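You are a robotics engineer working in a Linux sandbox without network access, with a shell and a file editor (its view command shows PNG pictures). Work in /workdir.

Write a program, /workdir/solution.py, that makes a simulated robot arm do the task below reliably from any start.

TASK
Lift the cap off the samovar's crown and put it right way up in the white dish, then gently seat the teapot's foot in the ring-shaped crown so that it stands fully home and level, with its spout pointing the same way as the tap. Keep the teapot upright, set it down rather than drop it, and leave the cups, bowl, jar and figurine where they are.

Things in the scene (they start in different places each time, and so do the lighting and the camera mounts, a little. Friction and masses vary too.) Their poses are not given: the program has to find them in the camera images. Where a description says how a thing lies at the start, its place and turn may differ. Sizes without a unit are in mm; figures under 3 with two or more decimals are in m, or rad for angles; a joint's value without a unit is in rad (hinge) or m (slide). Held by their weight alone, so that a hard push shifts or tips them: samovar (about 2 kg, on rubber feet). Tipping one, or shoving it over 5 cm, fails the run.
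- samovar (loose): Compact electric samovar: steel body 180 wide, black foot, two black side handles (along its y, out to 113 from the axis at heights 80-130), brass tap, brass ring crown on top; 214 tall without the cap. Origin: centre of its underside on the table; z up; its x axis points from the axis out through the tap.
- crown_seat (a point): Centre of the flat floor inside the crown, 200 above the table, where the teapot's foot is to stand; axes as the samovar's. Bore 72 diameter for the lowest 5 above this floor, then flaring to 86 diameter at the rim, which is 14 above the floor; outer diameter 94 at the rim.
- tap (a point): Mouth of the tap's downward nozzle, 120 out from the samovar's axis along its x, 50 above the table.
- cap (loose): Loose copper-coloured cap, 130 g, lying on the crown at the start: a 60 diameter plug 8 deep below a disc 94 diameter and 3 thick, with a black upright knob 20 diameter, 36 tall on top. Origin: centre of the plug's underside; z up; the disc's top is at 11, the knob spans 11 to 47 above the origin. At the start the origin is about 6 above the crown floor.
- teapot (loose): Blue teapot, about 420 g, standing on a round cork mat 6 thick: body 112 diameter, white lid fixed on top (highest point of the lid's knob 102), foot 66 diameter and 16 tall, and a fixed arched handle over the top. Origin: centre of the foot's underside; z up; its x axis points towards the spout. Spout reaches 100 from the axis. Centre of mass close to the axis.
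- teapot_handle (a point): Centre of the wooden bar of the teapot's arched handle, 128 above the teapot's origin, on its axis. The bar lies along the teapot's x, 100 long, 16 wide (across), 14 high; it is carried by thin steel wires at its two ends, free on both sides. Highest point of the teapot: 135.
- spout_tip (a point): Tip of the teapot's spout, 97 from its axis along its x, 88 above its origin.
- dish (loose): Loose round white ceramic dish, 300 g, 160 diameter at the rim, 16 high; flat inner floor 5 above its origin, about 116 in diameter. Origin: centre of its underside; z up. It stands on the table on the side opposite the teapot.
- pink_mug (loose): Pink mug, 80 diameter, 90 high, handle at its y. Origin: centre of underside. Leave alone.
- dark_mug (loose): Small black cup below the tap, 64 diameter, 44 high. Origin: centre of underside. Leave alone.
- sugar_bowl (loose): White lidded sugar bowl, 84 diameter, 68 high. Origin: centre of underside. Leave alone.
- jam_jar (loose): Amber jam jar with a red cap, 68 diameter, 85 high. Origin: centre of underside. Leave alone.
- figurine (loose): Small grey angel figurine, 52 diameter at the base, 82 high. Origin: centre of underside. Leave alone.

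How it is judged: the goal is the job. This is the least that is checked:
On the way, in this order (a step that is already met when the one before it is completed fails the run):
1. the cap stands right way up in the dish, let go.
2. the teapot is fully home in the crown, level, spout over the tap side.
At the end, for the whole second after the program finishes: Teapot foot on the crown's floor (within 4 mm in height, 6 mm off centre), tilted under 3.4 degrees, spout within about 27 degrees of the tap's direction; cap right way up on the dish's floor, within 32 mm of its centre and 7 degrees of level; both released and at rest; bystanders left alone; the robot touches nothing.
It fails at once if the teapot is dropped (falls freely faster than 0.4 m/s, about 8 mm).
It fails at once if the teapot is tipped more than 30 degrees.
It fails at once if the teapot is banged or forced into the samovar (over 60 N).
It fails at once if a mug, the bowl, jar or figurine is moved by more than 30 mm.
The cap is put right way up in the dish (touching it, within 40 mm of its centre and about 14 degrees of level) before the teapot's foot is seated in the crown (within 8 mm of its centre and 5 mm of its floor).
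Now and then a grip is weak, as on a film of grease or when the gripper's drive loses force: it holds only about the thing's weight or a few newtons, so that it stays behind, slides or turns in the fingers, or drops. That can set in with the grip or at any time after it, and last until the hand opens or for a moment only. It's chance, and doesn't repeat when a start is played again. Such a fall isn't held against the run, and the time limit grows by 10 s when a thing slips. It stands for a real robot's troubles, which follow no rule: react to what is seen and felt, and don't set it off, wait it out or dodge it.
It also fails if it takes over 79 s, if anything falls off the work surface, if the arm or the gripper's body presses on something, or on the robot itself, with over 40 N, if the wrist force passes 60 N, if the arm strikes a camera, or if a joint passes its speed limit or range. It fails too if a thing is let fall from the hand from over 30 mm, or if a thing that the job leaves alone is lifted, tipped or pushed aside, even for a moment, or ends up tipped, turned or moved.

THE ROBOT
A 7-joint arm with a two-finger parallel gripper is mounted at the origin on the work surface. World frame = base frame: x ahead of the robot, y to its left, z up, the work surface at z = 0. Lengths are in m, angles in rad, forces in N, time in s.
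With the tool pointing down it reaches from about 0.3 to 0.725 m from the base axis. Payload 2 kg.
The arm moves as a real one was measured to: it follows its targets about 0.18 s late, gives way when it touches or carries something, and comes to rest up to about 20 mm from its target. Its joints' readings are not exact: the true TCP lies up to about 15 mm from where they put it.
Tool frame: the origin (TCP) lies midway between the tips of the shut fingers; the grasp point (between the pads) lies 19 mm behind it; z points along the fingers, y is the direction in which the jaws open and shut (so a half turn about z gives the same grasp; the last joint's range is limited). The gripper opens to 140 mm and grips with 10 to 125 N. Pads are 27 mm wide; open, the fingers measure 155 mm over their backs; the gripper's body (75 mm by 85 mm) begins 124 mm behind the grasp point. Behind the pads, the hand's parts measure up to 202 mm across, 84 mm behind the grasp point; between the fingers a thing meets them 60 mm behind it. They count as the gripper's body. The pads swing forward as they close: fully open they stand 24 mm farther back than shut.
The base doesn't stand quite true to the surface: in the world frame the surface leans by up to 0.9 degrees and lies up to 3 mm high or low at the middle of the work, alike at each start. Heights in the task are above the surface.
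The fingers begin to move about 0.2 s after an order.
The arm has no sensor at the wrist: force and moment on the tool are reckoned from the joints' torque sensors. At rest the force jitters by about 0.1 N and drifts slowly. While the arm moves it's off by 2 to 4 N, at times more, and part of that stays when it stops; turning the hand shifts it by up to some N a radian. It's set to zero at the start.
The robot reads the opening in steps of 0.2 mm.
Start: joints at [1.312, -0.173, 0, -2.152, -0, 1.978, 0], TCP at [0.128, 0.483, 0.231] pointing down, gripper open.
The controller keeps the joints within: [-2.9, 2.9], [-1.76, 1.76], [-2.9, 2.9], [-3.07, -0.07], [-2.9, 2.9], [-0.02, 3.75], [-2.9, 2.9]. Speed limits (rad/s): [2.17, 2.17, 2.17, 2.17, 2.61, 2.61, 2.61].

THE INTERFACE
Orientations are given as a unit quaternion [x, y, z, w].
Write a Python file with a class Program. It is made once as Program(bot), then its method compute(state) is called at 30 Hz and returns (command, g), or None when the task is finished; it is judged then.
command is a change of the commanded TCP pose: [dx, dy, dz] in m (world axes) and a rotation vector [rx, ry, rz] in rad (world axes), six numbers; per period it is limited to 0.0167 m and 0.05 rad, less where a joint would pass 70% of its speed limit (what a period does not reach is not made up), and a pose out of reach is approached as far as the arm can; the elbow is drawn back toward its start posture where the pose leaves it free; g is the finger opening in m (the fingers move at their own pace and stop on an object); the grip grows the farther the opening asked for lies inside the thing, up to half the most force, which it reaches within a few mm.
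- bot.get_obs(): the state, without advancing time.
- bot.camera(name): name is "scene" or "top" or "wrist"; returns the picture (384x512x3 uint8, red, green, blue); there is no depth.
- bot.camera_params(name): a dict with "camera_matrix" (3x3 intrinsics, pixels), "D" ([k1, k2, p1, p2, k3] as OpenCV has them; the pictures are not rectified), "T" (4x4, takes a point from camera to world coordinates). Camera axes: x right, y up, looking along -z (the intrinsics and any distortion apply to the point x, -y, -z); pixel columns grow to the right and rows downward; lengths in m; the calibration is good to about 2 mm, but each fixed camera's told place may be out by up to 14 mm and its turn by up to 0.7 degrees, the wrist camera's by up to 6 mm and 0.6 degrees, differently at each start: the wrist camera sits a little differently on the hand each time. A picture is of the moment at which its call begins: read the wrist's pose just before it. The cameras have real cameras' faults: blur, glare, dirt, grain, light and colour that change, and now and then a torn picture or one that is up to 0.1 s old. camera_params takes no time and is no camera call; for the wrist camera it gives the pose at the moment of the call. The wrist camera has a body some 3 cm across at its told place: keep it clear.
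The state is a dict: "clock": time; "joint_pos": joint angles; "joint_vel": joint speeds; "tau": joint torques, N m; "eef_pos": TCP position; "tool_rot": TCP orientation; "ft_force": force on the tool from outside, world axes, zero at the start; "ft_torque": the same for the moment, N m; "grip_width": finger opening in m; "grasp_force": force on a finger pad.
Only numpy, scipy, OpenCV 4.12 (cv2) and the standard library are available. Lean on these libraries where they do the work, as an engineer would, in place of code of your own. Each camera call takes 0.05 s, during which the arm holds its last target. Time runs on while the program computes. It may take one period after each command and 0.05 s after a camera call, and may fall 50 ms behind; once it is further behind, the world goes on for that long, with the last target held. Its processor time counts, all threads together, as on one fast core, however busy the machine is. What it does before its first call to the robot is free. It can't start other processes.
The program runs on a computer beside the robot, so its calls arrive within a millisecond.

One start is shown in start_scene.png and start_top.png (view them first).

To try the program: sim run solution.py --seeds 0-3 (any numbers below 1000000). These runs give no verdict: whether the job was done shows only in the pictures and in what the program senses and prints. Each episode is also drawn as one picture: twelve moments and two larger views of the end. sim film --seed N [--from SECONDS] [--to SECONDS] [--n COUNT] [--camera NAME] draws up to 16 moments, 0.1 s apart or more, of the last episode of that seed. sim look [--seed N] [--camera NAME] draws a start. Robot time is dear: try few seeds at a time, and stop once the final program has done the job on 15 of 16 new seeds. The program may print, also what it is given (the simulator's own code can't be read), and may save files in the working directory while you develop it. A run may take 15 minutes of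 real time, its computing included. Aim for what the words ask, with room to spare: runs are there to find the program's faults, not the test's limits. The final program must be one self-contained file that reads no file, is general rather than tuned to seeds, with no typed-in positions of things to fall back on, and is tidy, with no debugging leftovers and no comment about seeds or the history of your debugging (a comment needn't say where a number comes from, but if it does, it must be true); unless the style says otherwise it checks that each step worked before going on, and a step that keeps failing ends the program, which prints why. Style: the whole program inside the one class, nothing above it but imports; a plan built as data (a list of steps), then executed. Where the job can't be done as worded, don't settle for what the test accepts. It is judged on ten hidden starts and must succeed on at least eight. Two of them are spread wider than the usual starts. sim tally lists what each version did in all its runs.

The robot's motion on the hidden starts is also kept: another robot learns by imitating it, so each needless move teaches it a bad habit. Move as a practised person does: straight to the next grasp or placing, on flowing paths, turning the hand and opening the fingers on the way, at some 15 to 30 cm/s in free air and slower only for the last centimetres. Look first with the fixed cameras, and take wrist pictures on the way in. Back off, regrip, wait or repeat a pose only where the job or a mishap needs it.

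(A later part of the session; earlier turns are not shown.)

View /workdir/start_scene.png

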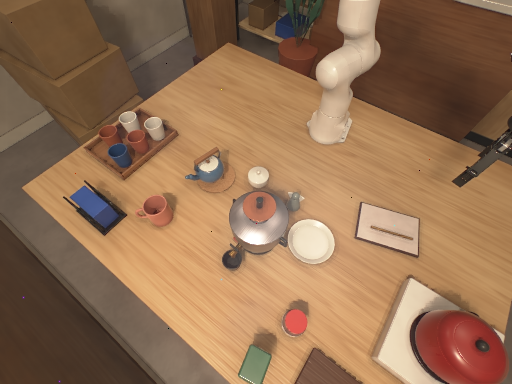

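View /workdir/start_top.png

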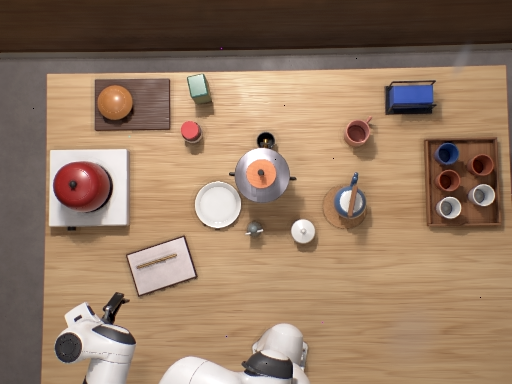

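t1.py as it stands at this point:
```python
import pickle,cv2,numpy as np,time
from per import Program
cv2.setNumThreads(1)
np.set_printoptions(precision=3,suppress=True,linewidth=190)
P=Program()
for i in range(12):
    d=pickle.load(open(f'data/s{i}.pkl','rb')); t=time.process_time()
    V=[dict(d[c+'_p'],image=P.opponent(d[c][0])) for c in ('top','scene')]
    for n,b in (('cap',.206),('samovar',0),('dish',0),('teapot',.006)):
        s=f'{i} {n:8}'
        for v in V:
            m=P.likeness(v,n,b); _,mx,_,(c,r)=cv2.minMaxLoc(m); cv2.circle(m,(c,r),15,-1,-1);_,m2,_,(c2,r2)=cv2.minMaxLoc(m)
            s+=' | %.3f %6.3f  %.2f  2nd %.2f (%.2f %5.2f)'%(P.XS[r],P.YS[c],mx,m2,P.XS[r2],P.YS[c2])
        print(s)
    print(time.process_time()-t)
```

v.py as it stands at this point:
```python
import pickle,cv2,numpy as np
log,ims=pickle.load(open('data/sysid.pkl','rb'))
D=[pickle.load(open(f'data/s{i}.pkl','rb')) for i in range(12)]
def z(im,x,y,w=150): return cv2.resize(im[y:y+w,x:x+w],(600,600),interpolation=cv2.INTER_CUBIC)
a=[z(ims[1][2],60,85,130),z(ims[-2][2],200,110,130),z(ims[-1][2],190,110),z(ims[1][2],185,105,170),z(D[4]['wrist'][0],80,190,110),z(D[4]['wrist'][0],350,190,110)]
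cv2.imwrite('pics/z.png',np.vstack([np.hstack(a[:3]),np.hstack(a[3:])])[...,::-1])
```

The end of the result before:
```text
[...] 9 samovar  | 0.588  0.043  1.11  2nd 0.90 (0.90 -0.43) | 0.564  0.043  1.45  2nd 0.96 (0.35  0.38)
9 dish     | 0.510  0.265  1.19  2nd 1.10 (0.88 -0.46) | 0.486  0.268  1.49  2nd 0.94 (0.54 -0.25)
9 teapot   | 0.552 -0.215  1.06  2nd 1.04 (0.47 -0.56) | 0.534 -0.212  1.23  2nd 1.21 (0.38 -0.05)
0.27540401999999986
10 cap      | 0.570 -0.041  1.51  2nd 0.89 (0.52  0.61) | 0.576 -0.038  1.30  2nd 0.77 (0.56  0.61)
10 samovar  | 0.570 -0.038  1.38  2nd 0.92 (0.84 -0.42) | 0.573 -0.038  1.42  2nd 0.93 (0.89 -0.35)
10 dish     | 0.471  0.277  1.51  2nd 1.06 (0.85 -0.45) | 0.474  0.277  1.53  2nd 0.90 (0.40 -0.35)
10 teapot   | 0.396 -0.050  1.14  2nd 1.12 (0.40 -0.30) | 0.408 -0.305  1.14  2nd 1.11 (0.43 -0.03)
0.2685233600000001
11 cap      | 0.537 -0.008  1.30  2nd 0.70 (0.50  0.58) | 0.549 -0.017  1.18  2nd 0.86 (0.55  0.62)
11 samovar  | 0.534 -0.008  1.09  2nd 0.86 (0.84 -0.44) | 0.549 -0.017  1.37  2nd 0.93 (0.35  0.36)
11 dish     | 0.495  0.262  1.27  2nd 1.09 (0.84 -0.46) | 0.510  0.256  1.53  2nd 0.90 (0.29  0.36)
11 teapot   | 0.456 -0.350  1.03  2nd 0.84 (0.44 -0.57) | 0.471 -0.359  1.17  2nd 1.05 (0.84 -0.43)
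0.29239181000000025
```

```bash
cd /workdir; cat > solution.py <<'E'
import cv2
import numpy as np
from scipy.ndimage import convolve1d, maximum_filter
from scipy.optimize import least_squares
from scipy.spatial.transform import Rotation


class Program:
    """Puts the samovar's cap in the dish, then seats the teapot in the crown.

    A pose is [x, y, z, yaw] in the frame of the arm's own readings. The fixed cameras find each
    thing roughly; its outline is then fitted in wrist pictures taken on the way in.
    """

    # (step, arguments, index of the step to go back to when it fails)
    PLAN = [
        ("survey", (), 0),
        ("pick", ("cap",), 1),
        ("place", ("cap", "dish"), 1),
        ("pick", ("teapot",), 3),
        ("place", ("teapot", "samovar"), 3),
        ("withdraw", ("teapot", "samovar"), 3),
    ]
    TRIES = 4

    # Circular outlines as (radius, height above the thing's origin).
    CIRCLES = {
        "samovar": [(0.090, 0.145)],
        "cap": [(0.047, 0.011), (0.010, 0.047)],
        "dish": [(0.080, 0.016)],
        "teapot": [(0.039, 0.082), (0.056, 0.050)],
    }
    GRASP_HEIGHT = {"cap": 0.019, "teapot": 0.109}  # of the TCP above the thing's origin
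    GRASP_WIDTH = {"cap": 0.020, "teapot": 0.016}
    FLOOR = {"dish": 0.005, "samovar": 0.200}
    PLAY = {"dish": 0.015, "samovar": 0.003}  # how far off centre a thing may be set down
    RIM = 0.014
    CAP_START = 0.206
    MAT = 0.006

    PERIOD = 1 / 30
    LAG = 0.18
    SPEED = 0.30
    CREEP = 0.03
    TURN_RATE = 1.35
    TWIST = 2.78  # usable range of the last joint
    OPENING = 0.055
    LOOK_EVERY = 5

    # Grid on the table in which the fixed cameras search.
    CELL = 0.003
    XS = np.arange(0.12, 0.82, CELL)
    YS = np.arange(-0.60, 0.60, CELL)

    def __init__(self, bot):
        cv2.setNumThreads(1)
        self.bot = bot
        self.edges, self.probes = self.build_models()
        self.state = None
        self.pose = {}
        self.fixes = {name: [] for name in self.CIRCLES}  # (pose, weight) from wrist pictures
        self.surveyed = {}  # poses as the fixed cameras saw them
        self.held = None
        self.in_hand = []  # offsets of the held thing, in tool axes
        self.mount_error = np.zeros(3)  # of the wrist camera, in tool axes
        self.grip = self.OPENING
        self.script = self.execute()

    def compute(self, state):
        self.state = state
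        return next(self.script, None)

    def execute(self):
        self.start_servo()
        failures = [0] * len(self.PLAN)
        index, lost = 0, None
        while index < len(self.PLAN):
            step, arguments, back = self.PLAN[index]
            try:
                if lost:
                    yield from self.find_again(lost)
                yield from getattr(self, step)(*arguments)
                index, lost = index + 1, None
            except RuntimeError as reason:
                print(f"{self.state['clock']:.1f} s: {step} failed: {reason}")
                failures[index] += 1
                if failures[index] == self.TRIES:
                    print(f"Giving up: {step} failed {self.TRIES} times.")
                    return
                if not self.held:
                    index, lost = back, arguments[0] if arguments else None
        print("Done: the cap is in the dish and the teapot is seated in the crown.")

    # ---------------------------------------------------------------- steps

    def survey(self):
        """Finds the things with the fixed cameras and the wrist camera's true place from the fingers."""
        views = [self.take("top"), self.take("scene")]
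        for name, base in (("samovar", 0.0), ("teapot", self.MAT), ("dish", 0.0)):
            self.surveyed[name] = self.detect(views, name, base)
        self.surveyed["cap"] = self.surveyed["samovar"] + [0, 0, self.CAP_START, 0]
        self.pose = dict(self.surveyed)
        self.calibrate_wrist()
        yield self.servo(self.ref)

    def pick(self, name):
        yaw = self.grasp_yaw(name)
        first_yaw = self.pose[name][3]

        def aim():
            goal = self.pose[name] + [0, 0, self.GRASP_HEIGHT[name], 0]
            goal[3] = self.within_twist(goal, yaw + goal[3] - first_yaw)
            return goal

        self.grip = self.OPENING
        watched = [name, "samovar"] if name == "cap" else [name]
        for target in self.route(aim, watched, hanging=0.02 if name == "teapot" else 0.06, straight=0.05):
            if target[2] < aim()[2] + 0.03 and self.apart(target, aim()) < 0.02 and not self.fixes[name]:
                raise RuntimeError(f"the wrist camera does not see the {name}")
            yield self.servo(target)
        for _ in range(20):
            if np.linalg.norm(aim()[:3] - self.state["eef_pos"]) < 0.006:
                break
            yield self.servo(self.ref + 0.3 * (aim() - self.ref))
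        width = self.GRASP_WIDTH[name]
        for _ in range(36):
            self.grip = max(self.grip - 0.004, 0.0)
            free = self.state["grip_width"] > width + 0.008
            yield self.servo(self.ref + 0.3 * free * (aim() - self.ref), correct=free)
            if self.state["grasp_force"] > 40:
                break
        if abs(self.state["grip_width"] - width) > 0.005:
            raise RuntimeError(f"the fingers did not close on the {name}")
        offset = self.tool().inv().apply(self.pose[name][:3] - self.state["eef_pos"])
        self.held, self.in_hand = name, [offset * [1, 0, 1]]
        self.held_yaw = np.pi * np.round((self.pose[name][3] - self.ref[3]) / np.pi)

    def place(self, name, support):
        def aim():
            goal = self.pose[support] + [0, 0, self.FLOOR[support], 0]
            goal[3] = yaw
            hang = self.tool().apply(np.median(self.in_hand[-3:], axis=0))
            goal[:3] -= self.turned(hang, yaw - self.hand_yaw())
            return goal

        yaw = self.release_yaw(name)
        self.fixes[support] = [(pose, 0.1 * weight) for pose, weight in self.fixes[support]]
        route = self.route(aim, [name, support], hanging=self.GRASP_HEIGHT[name], straight=0.028, beyond=0.016)
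        forces, waited = [], 0
        while True:
            self.check_hold()
            error = self.state["eef_pos"] - aim()[:3]
            off_centre = np.hypot(*error[:2])
            if error[2] > self.RIM + 0.002 or off_centre > 0.04 or not forces:
                forces.append(self.state["ft_force"][2])
            push = self.state["ft_force"][2] - np.median(forces[-10:])
            if off_centre < 0.04 and push > (5 if error[2] < 0.003 else 10):
                break
            if self.RIM < error[2] < self.RIM + 0.012 and self.PLAY[support] < off_centre < 0.04 and waited < 30:
                waited += 1
                yield self.servo(self.ref)
                continue
            target = next(route, None)
            if target is None:
                break
            yield self.servo(target, correct=error[2] > 0.006 or off_centre > 0.04)
        if error[2] > 0.005:
            raise RuntimeError(f"the {name} stopped {1000 * error[2]:.0f} mm above its seat")
        yield from self.release()
        self.check_placed(name, support)

    def withdraw(self, name, support):
        start = self.ref
        for share in np.linspace(0, 1, 22):
            yield self.servo(start + [0, 0, 0.04 * (1 - np.cos(np.pi * share)), 0])
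        for _ in range(6):
            yield self.servo(self.ref)
        self.check_placed(name, support)

    def release(self):
        rest = self.lagged_ref()
        self.pose[self.held] = self.held_pose()
        self.held, self.grip = None, self.OPENING
        for _ in range(30):
            yield self.servo(self.ref + 0.5 * (rest - self.ref), correct=False)
            if self.state["grip_width"] > self.OPENING - 0.015:
                break

    # ---------------------------------------------------------------- checks and recovery

    def check_hold(self):
        name = self.held
        if self.state["grip_width"] < self.GRASP_WIDTH[name] - 0.006:
            self.held = None
            raise RuntimeError(f"the {name} slipped out of the fingers")

    def check_placed(self, name, support):
        reason = f"the {name} is not to be seen on the {support}"
        for _ in range(3):
            view = self.take("wrist")
            thing, base = self.locate(view, name, 0.012), self.locate(view, support, 0.006, cover=name)
            if thing is None:
                continue
            self.pose[name] = thing
            error = thing - (self.pose[support] if base is None else base)
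            error[2] = thing[2] - self.pose[support][2] - self.FLOOR[support]
            self.note("placed", name, error)
            if (np.hypot(*error[:2]) < self.PLAY[support] + 0.003 and abs(error[2]) < 0.006
                    and (name == "cap" or abs(self.wrap(error[3])) < 0.3)):
                return
            reason = f"the {name} stands {np.round(1000 * error[:3])} mm off its seat"
        raise RuntimeError(reason)

    def note(self, *a):
        pass

    def find_again(self, name):
        self.grip = self.OPENING
        self.fixes[name] = []
        for _ in range(10):
            yield self.servo(self.ref)
        self.look([name])
        if not self.fixes[name]:
            raise RuntimeError(f"the {name} is not to be found")

    # ---------------------------------------------------------------- choice of the hand's turn

    @staticmethod
    def wrap(angle):
        return (angle + np.pi) % (2 * np.pi) - np.pi

    @staticmethod
    def apart(a, b):
        return np.hypot(a[0] - b[0], a[1] - b[1])

    def unwound(self, point, yaw):
        """The same direction as yaw, counted so that the last joint is nearest its middle."""
        bearing = np.arctan2(point[1], point[0])
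        return bearing + self.wrap(yaw - bearing)

    def within_twist(self, point, yaw):
        bearing = np.arctan2(point[1], point[0])
        return np.clip(yaw, bearing - self.TWIST, bearing + self.TWIST)

    def grasp_yaw(self, name):
        pose, samovar = self.pose[name], self.pose["samovar"]
        if name == "cap":
            if pose[2] < 0.1:
                return self.yaw_beside_samovar(pose, [self.ref[3]])
            # Coming in sideways keeps the cap in the wrist camera's view, clear of the fingers.
            way = pose[:2] - self.ref[:2]
            if np.hypot(*way) < 0.1:
                return self.ref[3]
            return self.ref[3] + self.wrap(2 * (np.arctan2(way[1], way[0]) + np.pi / 2 - self.ref[3])) / 2

        # Of the two grasps on the bar, take the one that the last joint can reach at both ends.
        # A small shortfall at the start is harmless: the closing jaws turn the teapot into line.
        def cost(flip):
            start, end = self.unwound(pose, pose[3] + flip), self.unwound(samovar, samovar[3] + flip)
            return (50 * abs(start - self.within_twist(pose, start)) + 500 * abs(end - self.within_twist(samovar, end))
                    + abs(start - self.ref[3]) + abs(end - start) + flip)

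        return self.unwound(pose, pose[3] + min((0, np.pi), key=cost))

    def release_yaw(self, name):
        if name == "cap":
            return self.yaw_beside_samovar(self.pose["dish"], [self.ref[3], self.grasp_yaw("teapot")])
        samovar = self.pose["samovar"]
        return self.within_twist(samovar, self.unwound(samovar, samovar[3] - self.held_yaw))

    def yaw_beside_samovar(self, point, wishes):
        """The yaw nearest the wishes at which the hand, low over point, keeps clear of the samovar."""
        yaws = np.arctan2(point[1], point[0]) + np.linspace(-self.TWIST, self.TWIST, 113)
        way = self.pose["samovar"][:2] - point[:2]
        angle = yaws - np.arctan2(way[1], way[0])
        extent = 0.04 * abs(np.cos(angle)) + 0.08 * abs(np.sin(angle))
        overlap = np.maximum(extent + 0.135 - np.hypot(*way), 0)
        return yaws[np.argmin(1000 * overlap + sum((yaws - wish) ** 2 for wish in wishes))]

    # ---------------------------------------------------------------- motion

    def tool(self):
        return Rotation.from_quat(self.state["tool_rot"])

    def hand_yaw(self):
        x, y, _ = self.tool().apply([1, 0, 0])
        return self.ref[3] + self.wrap(np.arctan2(y, x) - self.ref[3])

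    def held_pose(self):
        offset = self.tool().apply(np.median(self.in_hand[-3:], axis=0))
        return np.r_[self.state["eef_pos"] + offset, self.hand_yaw() + self.held_yaw]

    def start_servo(self):
        self.sent_position, self.sent_rotation = np.array(self.state["eef_pos"]), self.tool()
        x, y, _ = self.tool().apply([1, 0, 0])
        self.ref = np.r_[self.sent_position, self.unwound(self.sent_position, np.arctan2(y, x))]
        self.trail = [np.r_[self.state["clock"], self.ref]]
        self.trim = np.zeros(6)

    def lagged_ref(self):
        """Where the arm should be by now, given its lag."""
        times, *columns = np.transpose(self.trail[-12:])
        return np.array([np.interp(self.state["clock"] - self.LAG, times, c) for c in columns])

    def servo(self, target, correct=True):
        """The command toward target, with an integrated trim against the arm's friction and sag."""
        def pointing_down(yaw):
            return Rotation.from_euler("xz", [np.pi, yaw])

        def limited(vector, most):
            return vector * min(1.0, most / (np.linalg.norm(vector) + 1e-12))

        self.ref = np.array(target)
        self.trail.append(np.r_[self.state["clock"], target])
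        if correct:
            due = self.lagged_ref()
            lead = target - due
            error = due[:3] - self.state["eef_pos"]
            # Along a fast path the error is mostly the uncertain lag, which needs no trim.
            error -= lead[:3] * (error @ lead[:3]) / (lead[:3] @ lead[:3] + 0.015 ** 2)
            twist = (pointing_down(due[3]) * self.tool().inv()).as_rotvec()
            twist[2] /= 1 + (lead[3] / 0.03) ** 2
            self.trim += self.PERIOD * np.r_[2.5 * limited(error, 0.01), 1.2 * twist]
            self.trim = np.r_[limited(self.trim[:3], 0.04), limited(self.trim[3:], 0.15)]
        step = limited(target[:3] + self.trim[:3] - self.sent_position, 0.016)
        wanted = Rotation.from_rotvec(self.trim[3:]) * pointing_down(target[3])
        turn = limited((wanted * self.sent_rotation.inv()).as_rotvec(), 0.049)
        self.sent_position = self.sent_position + step
        self.sent_rotation = Rotation.from_rotvec(turn) * self.sent_rotation
        return np.r_[step, turn], self.grip

    def arch(self, goal, hanging, straight, beyond):
        """One pose per period: up, over the samovar if need be, and straight down to beyond the goal."""
        start, samovar = self.ref, self.pose["samovar"]
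        span = self.apart(start, goal)
        top = max(start[2], goal[2] + straight) + min(0.02, span)
        if span > 0.04 and np.min(self.apart(np.linspace(start, goal).T, samovar)) < 0.17:
            top = max(top, samovar[2] + self.FLOOR["samovar"] + self.RIM + hanging + 0.036)

        def shoulder(point, least):
            beside = np.interp(self.apart(point, samovar), [0.2, 0.3], [0.15, 0.05])
            return min(max(point[2] + least, beside), top)

        rise, fall = shoulder(start, 0.02), shoulder(goal, straight)
        share = np.clip((top - rise) / (2 * top - rise - fall + 1e-6), 0.3, 0.7)
        apex = np.r_[start[:2] + share * (goal[:2] - start[:2]), top]
        t = np.linspace(0, 1, 50)[:, None]
        points = np.vstack([
            np.linspace(start[:3], np.r_[start[:2], rise], 30),
            (1 - t) ** 2 * np.r_[start[:2], rise] + 2 * t * (1 - t) * np.r_[start[:2], top] + t ** 2 * apex,
            (1 - t) ** 2 * apex + 2 * t * (1 - t) * np.r_[goal[:2], top] + t ** 2 * np.r_[goal[:2], fall],
            np.linspace(np.r_[goal[:2], fall], goal[:3] - [0, 0, beyond], 50)])
        lengths = np.linalg.norm(np.diff(points, axis=0), axis=1) + 1e-9
        done = np.r_[0, np.cumsum(lengths)]
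        left = done[-1] - beyond - done
        turn_from = min(0.09, 0.6 * (top - start[2]))
        yaws = np.interp(done, [turn_from, max(left[0] - straight, turn_from + 0.01)], [start[3], goal[3]])
        twists = yaws - np.arctan2(points[:, 1], points[:, 0])
        speeds = np.minimum(0.06 + 4 * done, self.CREEP + 2.8 * np.maximum(left - beyond, 0)).clip(max=self.SPEED)
        turns = np.maximum(abs(np.diff(yaws)), abs(np.diff(twists)))
        times = np.r_[0, np.cumsum(np.maximum(lengths / speeds[1:], turns / self.TURN_RATE))]
        window = np.hanning(15)
        ticks = np.arange(-5 * self.PERIOD, times[-1] + 6 * self.PERIOD, self.PERIOD)
        path = np.transpose([np.interp(ticks, times, column) for column in (*points.T, yaws)])
        return convolve1d(path, window / window.sum(), axis=0, mode="nearest")

    def route(self, aim, watched, hanging, straight, beyond=0.0):
        """Targets along an arch to aim(), bent smoothly as wrist pictures move the goal."""
        planned = aim()
        path = self.arch(planned, hanging, straight, beyond)
        eased, bend = np.zeros(4), np.zeros(4)
        for tick, point in enumerate(path):
            if tick % self.LOOK_EVERY == self.LOOK_EVERY - 1 and (self.held or self.apart(point, planned) < 0.18):
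                self.look(watched)
            eased += 0.35 * (min(1.0, 2 * tick / len(path)) ** 2 * (aim() - planned) - eased)
            bend += 0.35 * (eased - bend)
            yield point + bend

    # ---------------------------------------------------------------- models

    def build_models(self):
        """Edges as rows of (point, tangent); probes as (point, other point, channel that is higher at the first)."""
        def circle(radius, height):
            a = np.linspace(0, 2 * np.pi, int(np.clip(radius * 1200, 16, 96)), endpoint=False)
            return np.c_[radius * np.cos(a), radius * np.sin(a), height + 0 * a, -np.sin(a), np.cos(a), 0 * a]

        def line(a, b, count):
            along = np.subtract(b, a)
            return np.c_[np.linspace(a, b, count), np.tile(along / np.linalg.norm(along), (count, 1))]

        light, red, blue = range(3)
        edges = {name: [circle(*c) for c in circles] for name, circles in self.CIRCLES.items()}
        edges["pads"] = []
        probes = {"teapot": [], "samovar": []}
        for s in (-1, 1):
            edges["teapot"] += [line((-0.047, s * 0.008, 0.128), (0.047, s * 0.008, 0.128), 24)]
            edges["pads"] += [line((-0.009, s * 0.070, -0.024), (0.009, s * 0.070, -0.024), 14),
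                              line((0.0125, s * 0.070, -0.028), (0.0125, s * 0.070, -0.058), 14),
                              line((-0.0125, s * 0.076, -0.030), (-0.0125, s * 0.076, -0.070), 14)]
            probes["teapot"] += [((x, 0, z), (x, s * 0.024, z), blue)
                                 for x, z in ((0.068, 0.058), (0.076, 0.064), (0.084, 0.072), (0.092, 0.083))]
            probes["teapot"] += [((x, 0, 0.130), (x, s * 0.018, 0.130), red) for x in (-0.025, 0, 0.025)]
            for t in (-1, 1):
                probes["samovar"] += [((t * 0.02, s * y, 0.126), (0, s * y, 0.126), light) for y in (0.101, 0.105, 0.109)]
                probes["samovar"] += [((0.135, s * 0.05, 0.044), (0.135 + t * 0.006, s * 0.016, 0.044), light)]
        return ({name: np.vstack(parts) for name, parts in edges.items()},
                {name: [np.array(column) for column in zip(*rows)] for name, rows in probes.items()})

    @staticmethod
    def turned(points, yaw):
        return Rotation.from_rotvec([0, 0, yaw]).apply(points)

    @staticmethod
    def placed(points, poses):
        """World points of a model at one pose or at each of several."""
        turn = Rotation.from_rotvec(poses[..., 3:] * [0, 0, 1]).as_matrix()
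        return points @ np.swapaxes(turn, -1, -2) + poses[..., None, :3]

    # ---------------------------------------------------------------- pictures

    def take(self, camera):
        self.state = self.bot.get_obs()
        view = {key: np.array(value) for key, value in self.bot.camera_params(camera).items()}
        if camera == "wrist":
            view["T"][:3, 3] += self.tool().apply(self.mount_error)
        view["image"] = self.opponent(self.bot.camera(camera))
        view["field"] = self.edge_field(view["image"])
        return view

    @staticmethod
    def opponent(rgb):
        """Log brightness, redness and blueness, in which exposure and light colour are little more than offsets."""
        logs = cv2.log(cv2.GaussianBlur(rgb.astype(np.float32), (0, 0), 0.8) + 0.25 * float(rgb[::8, ::8].mean()) + 2)
        return cv2.transform(logs, np.array([[0.33, 0.33, 0.33], [1.5, -1.5, 0], [-1.2, 0, 1.2]]))

    @staticmethod
    def edge_field(image):
        """Per pixel, cosine and sine of twice the gradient's direction, fading out on weak edges."""
        gx, gy = cv2.Sobel(image, -1, 1, 0), cv2.Sobel(image, -1, 0, 1)
        xx, yy, xy = (cv2.transform(p, np.ones((1, 3))) for p in (gx * gx, gy * gy, gx * gy))
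        power = xx + yy
        power += 8 * np.median(power[::4, ::4]) + 0.01
        return cv2.merge([(xx - yy) / power, 2 * xy / power])

    @staticmethod
    def project(view, points):
        """Pixels of world points (cv2.projectPoints also builds Jacobians, too costly for whole grids)."""
        local = (points - view["T"][:3, 3]) @ view["T"][:3, :3]
        depth = np.maximum(-local[..., 2], 0.01)
        x, y = local[..., 0] / depth, -local[..., 1] / depth
        k1, k2, p1, p2, k3 = view["D"]
        r2 = np.minimum(x * x + y * y, 1.8)
        gain = 1 + r2 * (k1 + r2 * (k2 + r2 * k3)) + 2 * (p1 * y + p2 * x)
        (fx, _, cx), (_, fy, cy), _ = view["camera_matrix"]
        return np.stack([fx * (x * gain + p2 * r2) + cx, fy * (y * gain + p1 * r2) + cy], -1)

    @staticmethod
    def sample(image, pixels):
        return cv2.remap(image, pixels.astype(np.float32), None, cv2.INTER_LINEAR)

    def outline(self, view, edges, poses):
        """Pixels and unit normals of model edges."""
        pixels = self.project(view, self.placed(edges[:, :3], poses))
        along = self.project(view, self.placed(edges[:, :3] + 1e-4 * edges[:, 3:], poses)) - pixels
        return pixels, along[..., ::-1] * [1, -1] / np.linalg.norm(along, axis=-1, keepdims=True)

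    def edge_match(self, view, pixels, normals):
        """From 0 on plain or random ground to 1 where the picture has an edge all along the outline."""
        field = self.sample(view["field"], pixels)
        nx, ny = normals[..., 0], normals[..., 1]
        return np.mean(field[..., 0] * (nx * nx - ny * ny) + field[..., 1] * 2 * nx * ny, axis=-1)

    # ---------------------------------------------------------------- fixed cameras

    def likeness(self, view, name, base):
        """For each grid cell, how much it looks like the thing's main circle with the right colours about it."""
        def ring(inner, outer):
            reach = int(outer / self.CELL) + 2
            v, u = np.mgrid[-reach:reach + 1, -reach:reach + 1] * self.CELL
            kernel = np.clip(np.minimum(np.hypot(u, v) - inner, outer - np.hypot(u, v)) / self.CELL + 0.5, 0, 1)
            return kernel / kernel.sum(), 2 * np.arctan2(v, u)

        def contrast(channel, high, low):
            return cv2.filter2D(channel, -1, ring(*high)[0]) - cv2.filter2D(channel, -1, ring(*low)[0])

        radius, height = self.CIRCLES[name][0]
        x, y = np.meshgrid(self.XS, self.YS, indexing="ij")
        plan = self.sample(view["image"], self.project(view, np.dstack([x, y, np.full_like(x, base + height)])))
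        light, red, blue = cv2.split(plan)
        cues = {
            "samovar": [(blue, (0.060, 0.085), (0.100, 0.120))],
            "cap": [(red, (0.022, 0.043), (0.052, 0.064)), (red, (0.022, 0.043), (0, 0.010))],
            "dish": [(blue, (0, 0.045), (0.085, 0.100)), (blue, (0.050, 0.076), (0.085, 0.100))],
            "teapot": [(blue, (0.041, 0.052), (0.064, 0.080)), (light, (0.014, 0.035), (0.041, 0.052)),
                       (blue, (0.041, 0.050), (0, 0.035))],
        }[name]
        kernel, angle = ring(radius - 0.002, radius + 0.002)
        cosine, sine = cv2.split(self.edge_field(plan))
        roundness = cv2.filter2D(cosine, -1, kernel * np.cos(angle)) + cv2.filter2D(sine, -1, kernel * np.sin(angle))
        return roundness + 0.6 * np.tanh(np.minimum.reduce([contrast(*cue) for cue in cues]) / 0.15)

    def yaw_match(self, view, name, poses):
        high, low, channel = self.probes[name]
        high, low = (self.sample(view["image"], self.project(view, self.placed(p, poses))) for p in (high, low))
        colours = np.tanh((high - low)[:, np.arange(len(channel)), channel] / 0.4).mean(axis=1)
        return colours + self.edge_match(view, *self.outline(view, self.edges[name], poses))

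    def detect(self, views, name, base):
        """The pose on which the fixed cameras agree best, allowing for their calibration errors."""
        slack = 8
        maps = [self.likeness(view, name, base) for view in views]
        joint = np.mean([maximum_filter(m, 2 * slack + 1) for m in maps], axis=0)
        yaws = np.radians(np.arange(-180, 180, 3))
        found = []
        for _ in range(4 if name == "teapot" else 2):
            _, score, _, (column, row) = cv2.minMaxLoc(joint)
            cv2.circle(joint, (column, row), 4 * slack, -1, -1)
            rows, columns = (slice(max(i - slack, 0), i + slack + 1) for i in (row, column))
            spots, by_yaw = [], np.zeros(len(yaws))
            for view, scores in zip(views, maps):
                j, i = cv2.minMaxLoc(scores[rows, columns])[3]
                spots.append([self.XS[rows][i], self.YS[columns][j], base])
                if name in self.probes:
                    by_yaw += self.yaw_match(view, name, np.c_[np.tile(spots[-1], (len(yaws), 1)), yaws]) / len(views)
            if score > 0.7:
                found.append((score + by_yaw.max(), np.r_[np.mean(spots, axis=0), yaws[by_yaw.argmax()]]))
        self.note("detect", name, found)
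        if not found:
            raise RuntimeError(f"the fixed cameras do not show the {name} standing upright")
        return max(found, key=lambda entry: entry[0])[1]

    # ---------------------------------------------------------------- wrist camera

    def fit(self, view, edges, guess, reach, leeway):
        """Searches within reach of guess for the outline, then fits the pose. Returns it and its edge match."""
        def jacobian(pose):
            moved = self.project(view, self.placed(edges[:, :3], pose + 1e-4 * np.eye(5, 4)))
            return (moved[:4] - moved[4]) / 1e-4

        pose = np.array(guess)
        pixels, normals = self.outline(view, edges, pose)
        steps = np.linspace(-reach, reach, 2 * int(reach / 0.002) + 1)
        shifts = np.stack(np.meshgrid(steps, steps), -1).reshape(-1, 2)
        shifted = pixels[::2] + np.tensordot(shifts, jacobian(pose)[:2, ::2], 1)
        pose[:2] += shifts[np.argmax(self.edge_match(view, shifted, normals[::2]))]
        prior = np.diag(1 / np.array([0.05, 0.05, leeway, 0.3]))
        for width in (5, 3, 2):
            pixels, normals = self.outline(view, edges, pose)
            offsets = np.arange(-width - 0.5, width + 0.6, 0.25)
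            profiles = self.sample(view["image"], pixels[:, None] + offsets[:, None] * normals[:, None])
            slopes = np.linalg.norm(profiles[:, 4:] - profiles[:, :-4], axis=2) * np.exp(-0.3 * (offsets[2:-2] / width) ** 2)
            peaks = np.maximum(slopes - 0.7 * slopes.max(axis=1, keepdims=True), 0) + 1e-12
            gaps = peaks @ offsets[2:-2] / peaks.sum(axis=1)
            weights = np.minimum(slopes.max(axis=1) / 0.06, 1)
            a = np.vstack([np.einsum("knj,nj,n->nk", jacobian(pose), normals, weights), prior])
            b = np.r_[gaps * weights, prior @ (guess - pose)]
            pose += least_squares(lambda d: a @ d - b, np.zeros(4), lambda d: a, loss="cauchy",
                                  f_scale=width / 4, x_scale=[0.003, 0.003, 0.003, 0.05], max_nfev=8, ftol=1e-3).x
        return pose, self.edge_match(view, *self.outline(view, edges, pose[None]))[0]

    def calibrate_wrist(self):
        """The open pads are at known places in the tool frame, so their picture tells the camera's offset."""
        view = self.take("wrist")
        to_tool = self.tool().inv().as_matrix()
        view["T"][:3] = to_tool @ np.c_[view["T"][:3, :3], view["T"][:3, 3] - self.state["eef_pos"]]
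        pads, match = self.fit(view, self.edges["pads"], np.zeros(4), 0.010, 0.005)
        self.note("pads", pads, match, view)
        if match < 0.5:
            raise RuntimeError("the wrist camera does not show the fingers")
        self.mount_error -= pads[:3]

    def unhidden(self, view, pixels, cover):
        """Which pixels are in the picture and hidden neither by the hand nor by the thing named cover."""
        half = self.state["grip_width"] / 2
        finger = np.array([(x, y, z) for x in (-0.016, 0.016) for y, z in (
            (half - 0.002, 0), (half + 0.010, 0), (half - 0.002, -0.07), (half + 0.018, -0.06), (half - 0.002, -0.15))])
        linkage = np.array([(x, y, z) for x in (-0.020, 0.020) for y, z in (
            (half, -0.065), (half + 0.040, -0.070), (0.075, -0.15), (0, -0.15))])
        shapes = [self.state["eef_pos"] + self.tool().apply(part * [1, side, 1])
                  for part in (finger, linkage) for side in (-1, 1)]
        if cover:
            shapes.append(self.placed(self.edges[cover][:, :3] * [1.06, 1.06, 1], self.pose[cover]))
        clear = np.zeros(view["image"].shape[:2], np.uint8)
        clear[6:-6, 6:-6] = 1
        for shape in shapes:
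            cv2.fillConvexPoly(clear, cv2.convexHull(self.project(view, shape).astype(np.int32)), 0)
        return self.sample(clear, pixels[None])[0] > 0

    def locate(self, view, name, reach, cover=None):
        """The thing's pose in one wrist picture, or None if it is not clearly seen."""
        guess, edges = self.pose[name], self.edges[name]
        seen = self.unhidden(view, self.outline(view, edges, guess)[0], cover)
        if seen.mean() < 0.3:
            return None
        pose, match = self.fit(view, edges[seen], guess, reach, 0.0003 if name == "samovar" else 0.01)
        self.note("locate", name, pose, match, view, edges[seen], seen.mean())
        return pose if match > 0.45 else None

    def look(self, names):
        """Takes a wrist picture and updates the poses of the named things."""
        view = self.take("wrist")
        for name in names:
            if name == self.held:
                self.pose[name] = self.held_pose()
                pose = self.locate(view, name, 0.006)
                if pose is not None:
                    self.in_hand.append(self.tool().inv().apply(pose[:3] - self.state["eef_pos"]))
                continue
            if name == "samovar" and self.fixes["cap"] and not self.held and self.pose["cap"][2] > 0.18:
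                self.pose[name] = np.r_[self.pose[name][:2], self.pose["cap"][2] - self.CAP_START, self.pose[name][3]]
            pose = self.locate(view, name, 0.016 if len(self.fixes[name]) > 2 else 0.04, self.held)
            if pose is None:
                continue
            # Near, slow pictures count most: the arm's errors are local, and a picture may be stale.
            lead = self.ref - self.lagged_ref()
            doubt = 0.002 + 0.1 * np.linalg.norm(lead * [1, 1, 1, 0.1]) + 0.04 * self.apart(pose, self.state["eef_pos"])
            self.fixes[name].append((pose, doubt ** -2))
            poses, weights = map(np.array, zip(*self.fixes[name]))
            self.pose[name] = np.quantile(poses, 0.5, axis=0, weights=weights, method="inverted_cdf")
        self.state = self.bot.get_obs()
E
cat > t1.py <<'E'
import pickle,cv2,numpy as np,time
from solution import Program
np.set_printoptions(precision=3,suppress=True,linewidth=190)
class Bot:
    def __init__(s,d): s.d=d
    def get_obs(s): return s.d['st']
    def camera(s,n): return s.d[n][0]
    def camera_params(s,n): return s.d[n+'_p']
out=[]
class P(Program):
    def note(s,k,*a):
        if k=='detect':
            f=sorted(a[1],key=lambda e:-e[0]); print('  ',a[0],f[0][1]*[1,1,1,57.3],np.array([e[0] for e in f]))
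        if k=='pads':
            print('   pads',a[0]*[1e3,1e3,1e3,57.3],a[1]); im=cv2.resize(s.bot.d['wrist'][0],None,fx=4,fy=4,interpolation=cv2.INTER_CUBIC)
            for u in s.outline(a[2],s.edges['pads'],a[0])[0]: cv2.circle(im,tuple(np.round(u*4+1.5).astype(int)),1,(0,255,0),-1)
            out.append(np.hstack([im[800:1160,400:700],im[800:1160,1420:1720]]))
for i in range(12):
    d=pickle.load(open(f'data/s{i}.pkl','rb')); p=P(Bot(d)); t=time.process_time(); print(i); p.compute(d['st']); print('   t',time.process_time()-t)
cv2.imwrite('pics/z.png',np.vstack([np.hstack(out[r*3:r*3+3]) for r in range(4)])[...,::-1])
E
OMP_NUM_THREADS=1 python3 t1.py
```

View /workdir/pics/z.png

```text
0
   samovar [ 0.536  0.069  0.    -9.001] [2.511 1.353]
   teapot [  0.455  -0.25    0.006 156.011] [2.417]
   dish [   0.596    0.393    0.    -180.013] [1.477 0.893]
   pads [ 3.923 -1.482 -3.847 -0.476] 0.9354954772969923
   t 0.29937252
1
   samovar [ 0.612  0.012  0.    24.002] [2.93  1.327]
   teapot [  0.522   0.335   0.006 126.009] [2.606]
   dish [   0.398   -0.34     0.    -180.013] [1.496 0.882]
   pads [ 3.032  3.973 -2.986 -0.264] 0.9230744094774925
   t 0.25438934
2
   samovar [0.606 0.005 0.    3.   ] [2.907 1.355]
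   teapot [  0.512  -0.201   0.006 147.011] [2.456]
   dish [   0.521    0.338    0.    -180.013] [1.506 0.919]
   pads [ 4.656 -1.498 -1.225  0.497] 0.9403163747824014
   t 0.25432952
3
   samovar [0.504 0.008 0.    6.   ] [2.735 1.415]
   teapot [  0.489  -0.232   0.006 165.012] [2.297]
   dish [   0.563    0.224    0.    -180.013] [1.462 0.905]
   pads [ 0.327 -0.171 -5.167 -0.092] 0.9525119023755498
   t 0.25674303
4
   samovar [  0.611  -0.079   0.    -24.002] [2.87  1.454]
   teapot [ 0.503  0.177  0.006 78.006] [2.27]
   dish [   0.477   -0.334    0.    -180.013] [1.483 0.993]
   pads [-0.56  -0.226  1.968 -0.257] 0.9385868446888869
   t 0.2543715200000001
5
   samovar [  0.581  -0.085   0.    -12.001] [2.699 1.257]
   teapot [  0.458   0.296   0.006 141.01 ] [2.499]
   dish [   0.41    -0.181    0.    -180.013] [1.254 0.927]
   pads [-3.842 -1.858 -0.02   0.328] 0.9336404763466377
   t 0.23144696999999992
6
   samovar [ 0.521 -0.088  0.    -6.   ] [2.685 1.303]
   teapot [  0.521   0.335   0.006 144.011] [2.43]
   dish [   0.494   -0.388    0.    -180.013] [1.457 0.81 ]
   pads [ 1.121 -1.817 -6.745 -0.097] 0.9016290285821139
   t 0.2351158499999999
7
   samovar [  0.587  -0.036   0.    -15.001] [2.983 1.381]
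   teapot [  0.45    0.288   0.006 135.01 ] [2.673]
   dish [   0.441   -0.168    0.    -180.013] [1.29  0.909]
   pads [ 1.022  1.074 -3.962 -0.243] 0.93990450519021
   t 0.23549570000000042
8
   samovar [ 0.584  0.051  0.    12.001] [2.784 1.415]
   teapot [ 0.473  0.269  0.006 39.003] [2.617]
   dish [   0.464   -0.313    0.    -180.013] [1.443 0.917]
   pads [ 2.088  1.387 -3.408  0.478] 0.8899489333113493
   t 0.24669254000000018
9
   samovar [ 0.576  0.042  0.    15.001] [2.551 1.206]
   teapot [ 0.543 -0.211  0.006 45.003] [2.362]
   dish [   0.498    0.266    0.    -180.013] [1.348 0.869]
   pads [ 0.249 -2.859 -3.6    0.084] 0.9213689626001599
   t 0.22599827999999977
10
   samovar [  0.572  -0.037   0.    -18.001] [2.929 1.278]
   teapot [ 0.405 -0.304  0.006 33.002] [2.284]
   dish [   0.473    0.276    0.    -180.013] [1.526 0.926]
   pads [ 3.709  3.911  0.725 -0.33 ] 0.955143912681742
   t 0.22818813999999987
11
   samovar [  0.542  -0.013   0.    -24.002] [2.708 1.269]
   teapot [   0.462   -0.354    0.006 -141.01 ] [2.24]
   dish [   0.503    0.26     0.    -180.013] [1.411 0.891]
   pads [ 5.351 -2.745 -0.207  0.39 ] 0.917938548015772
   t 0.25080047000000016
```

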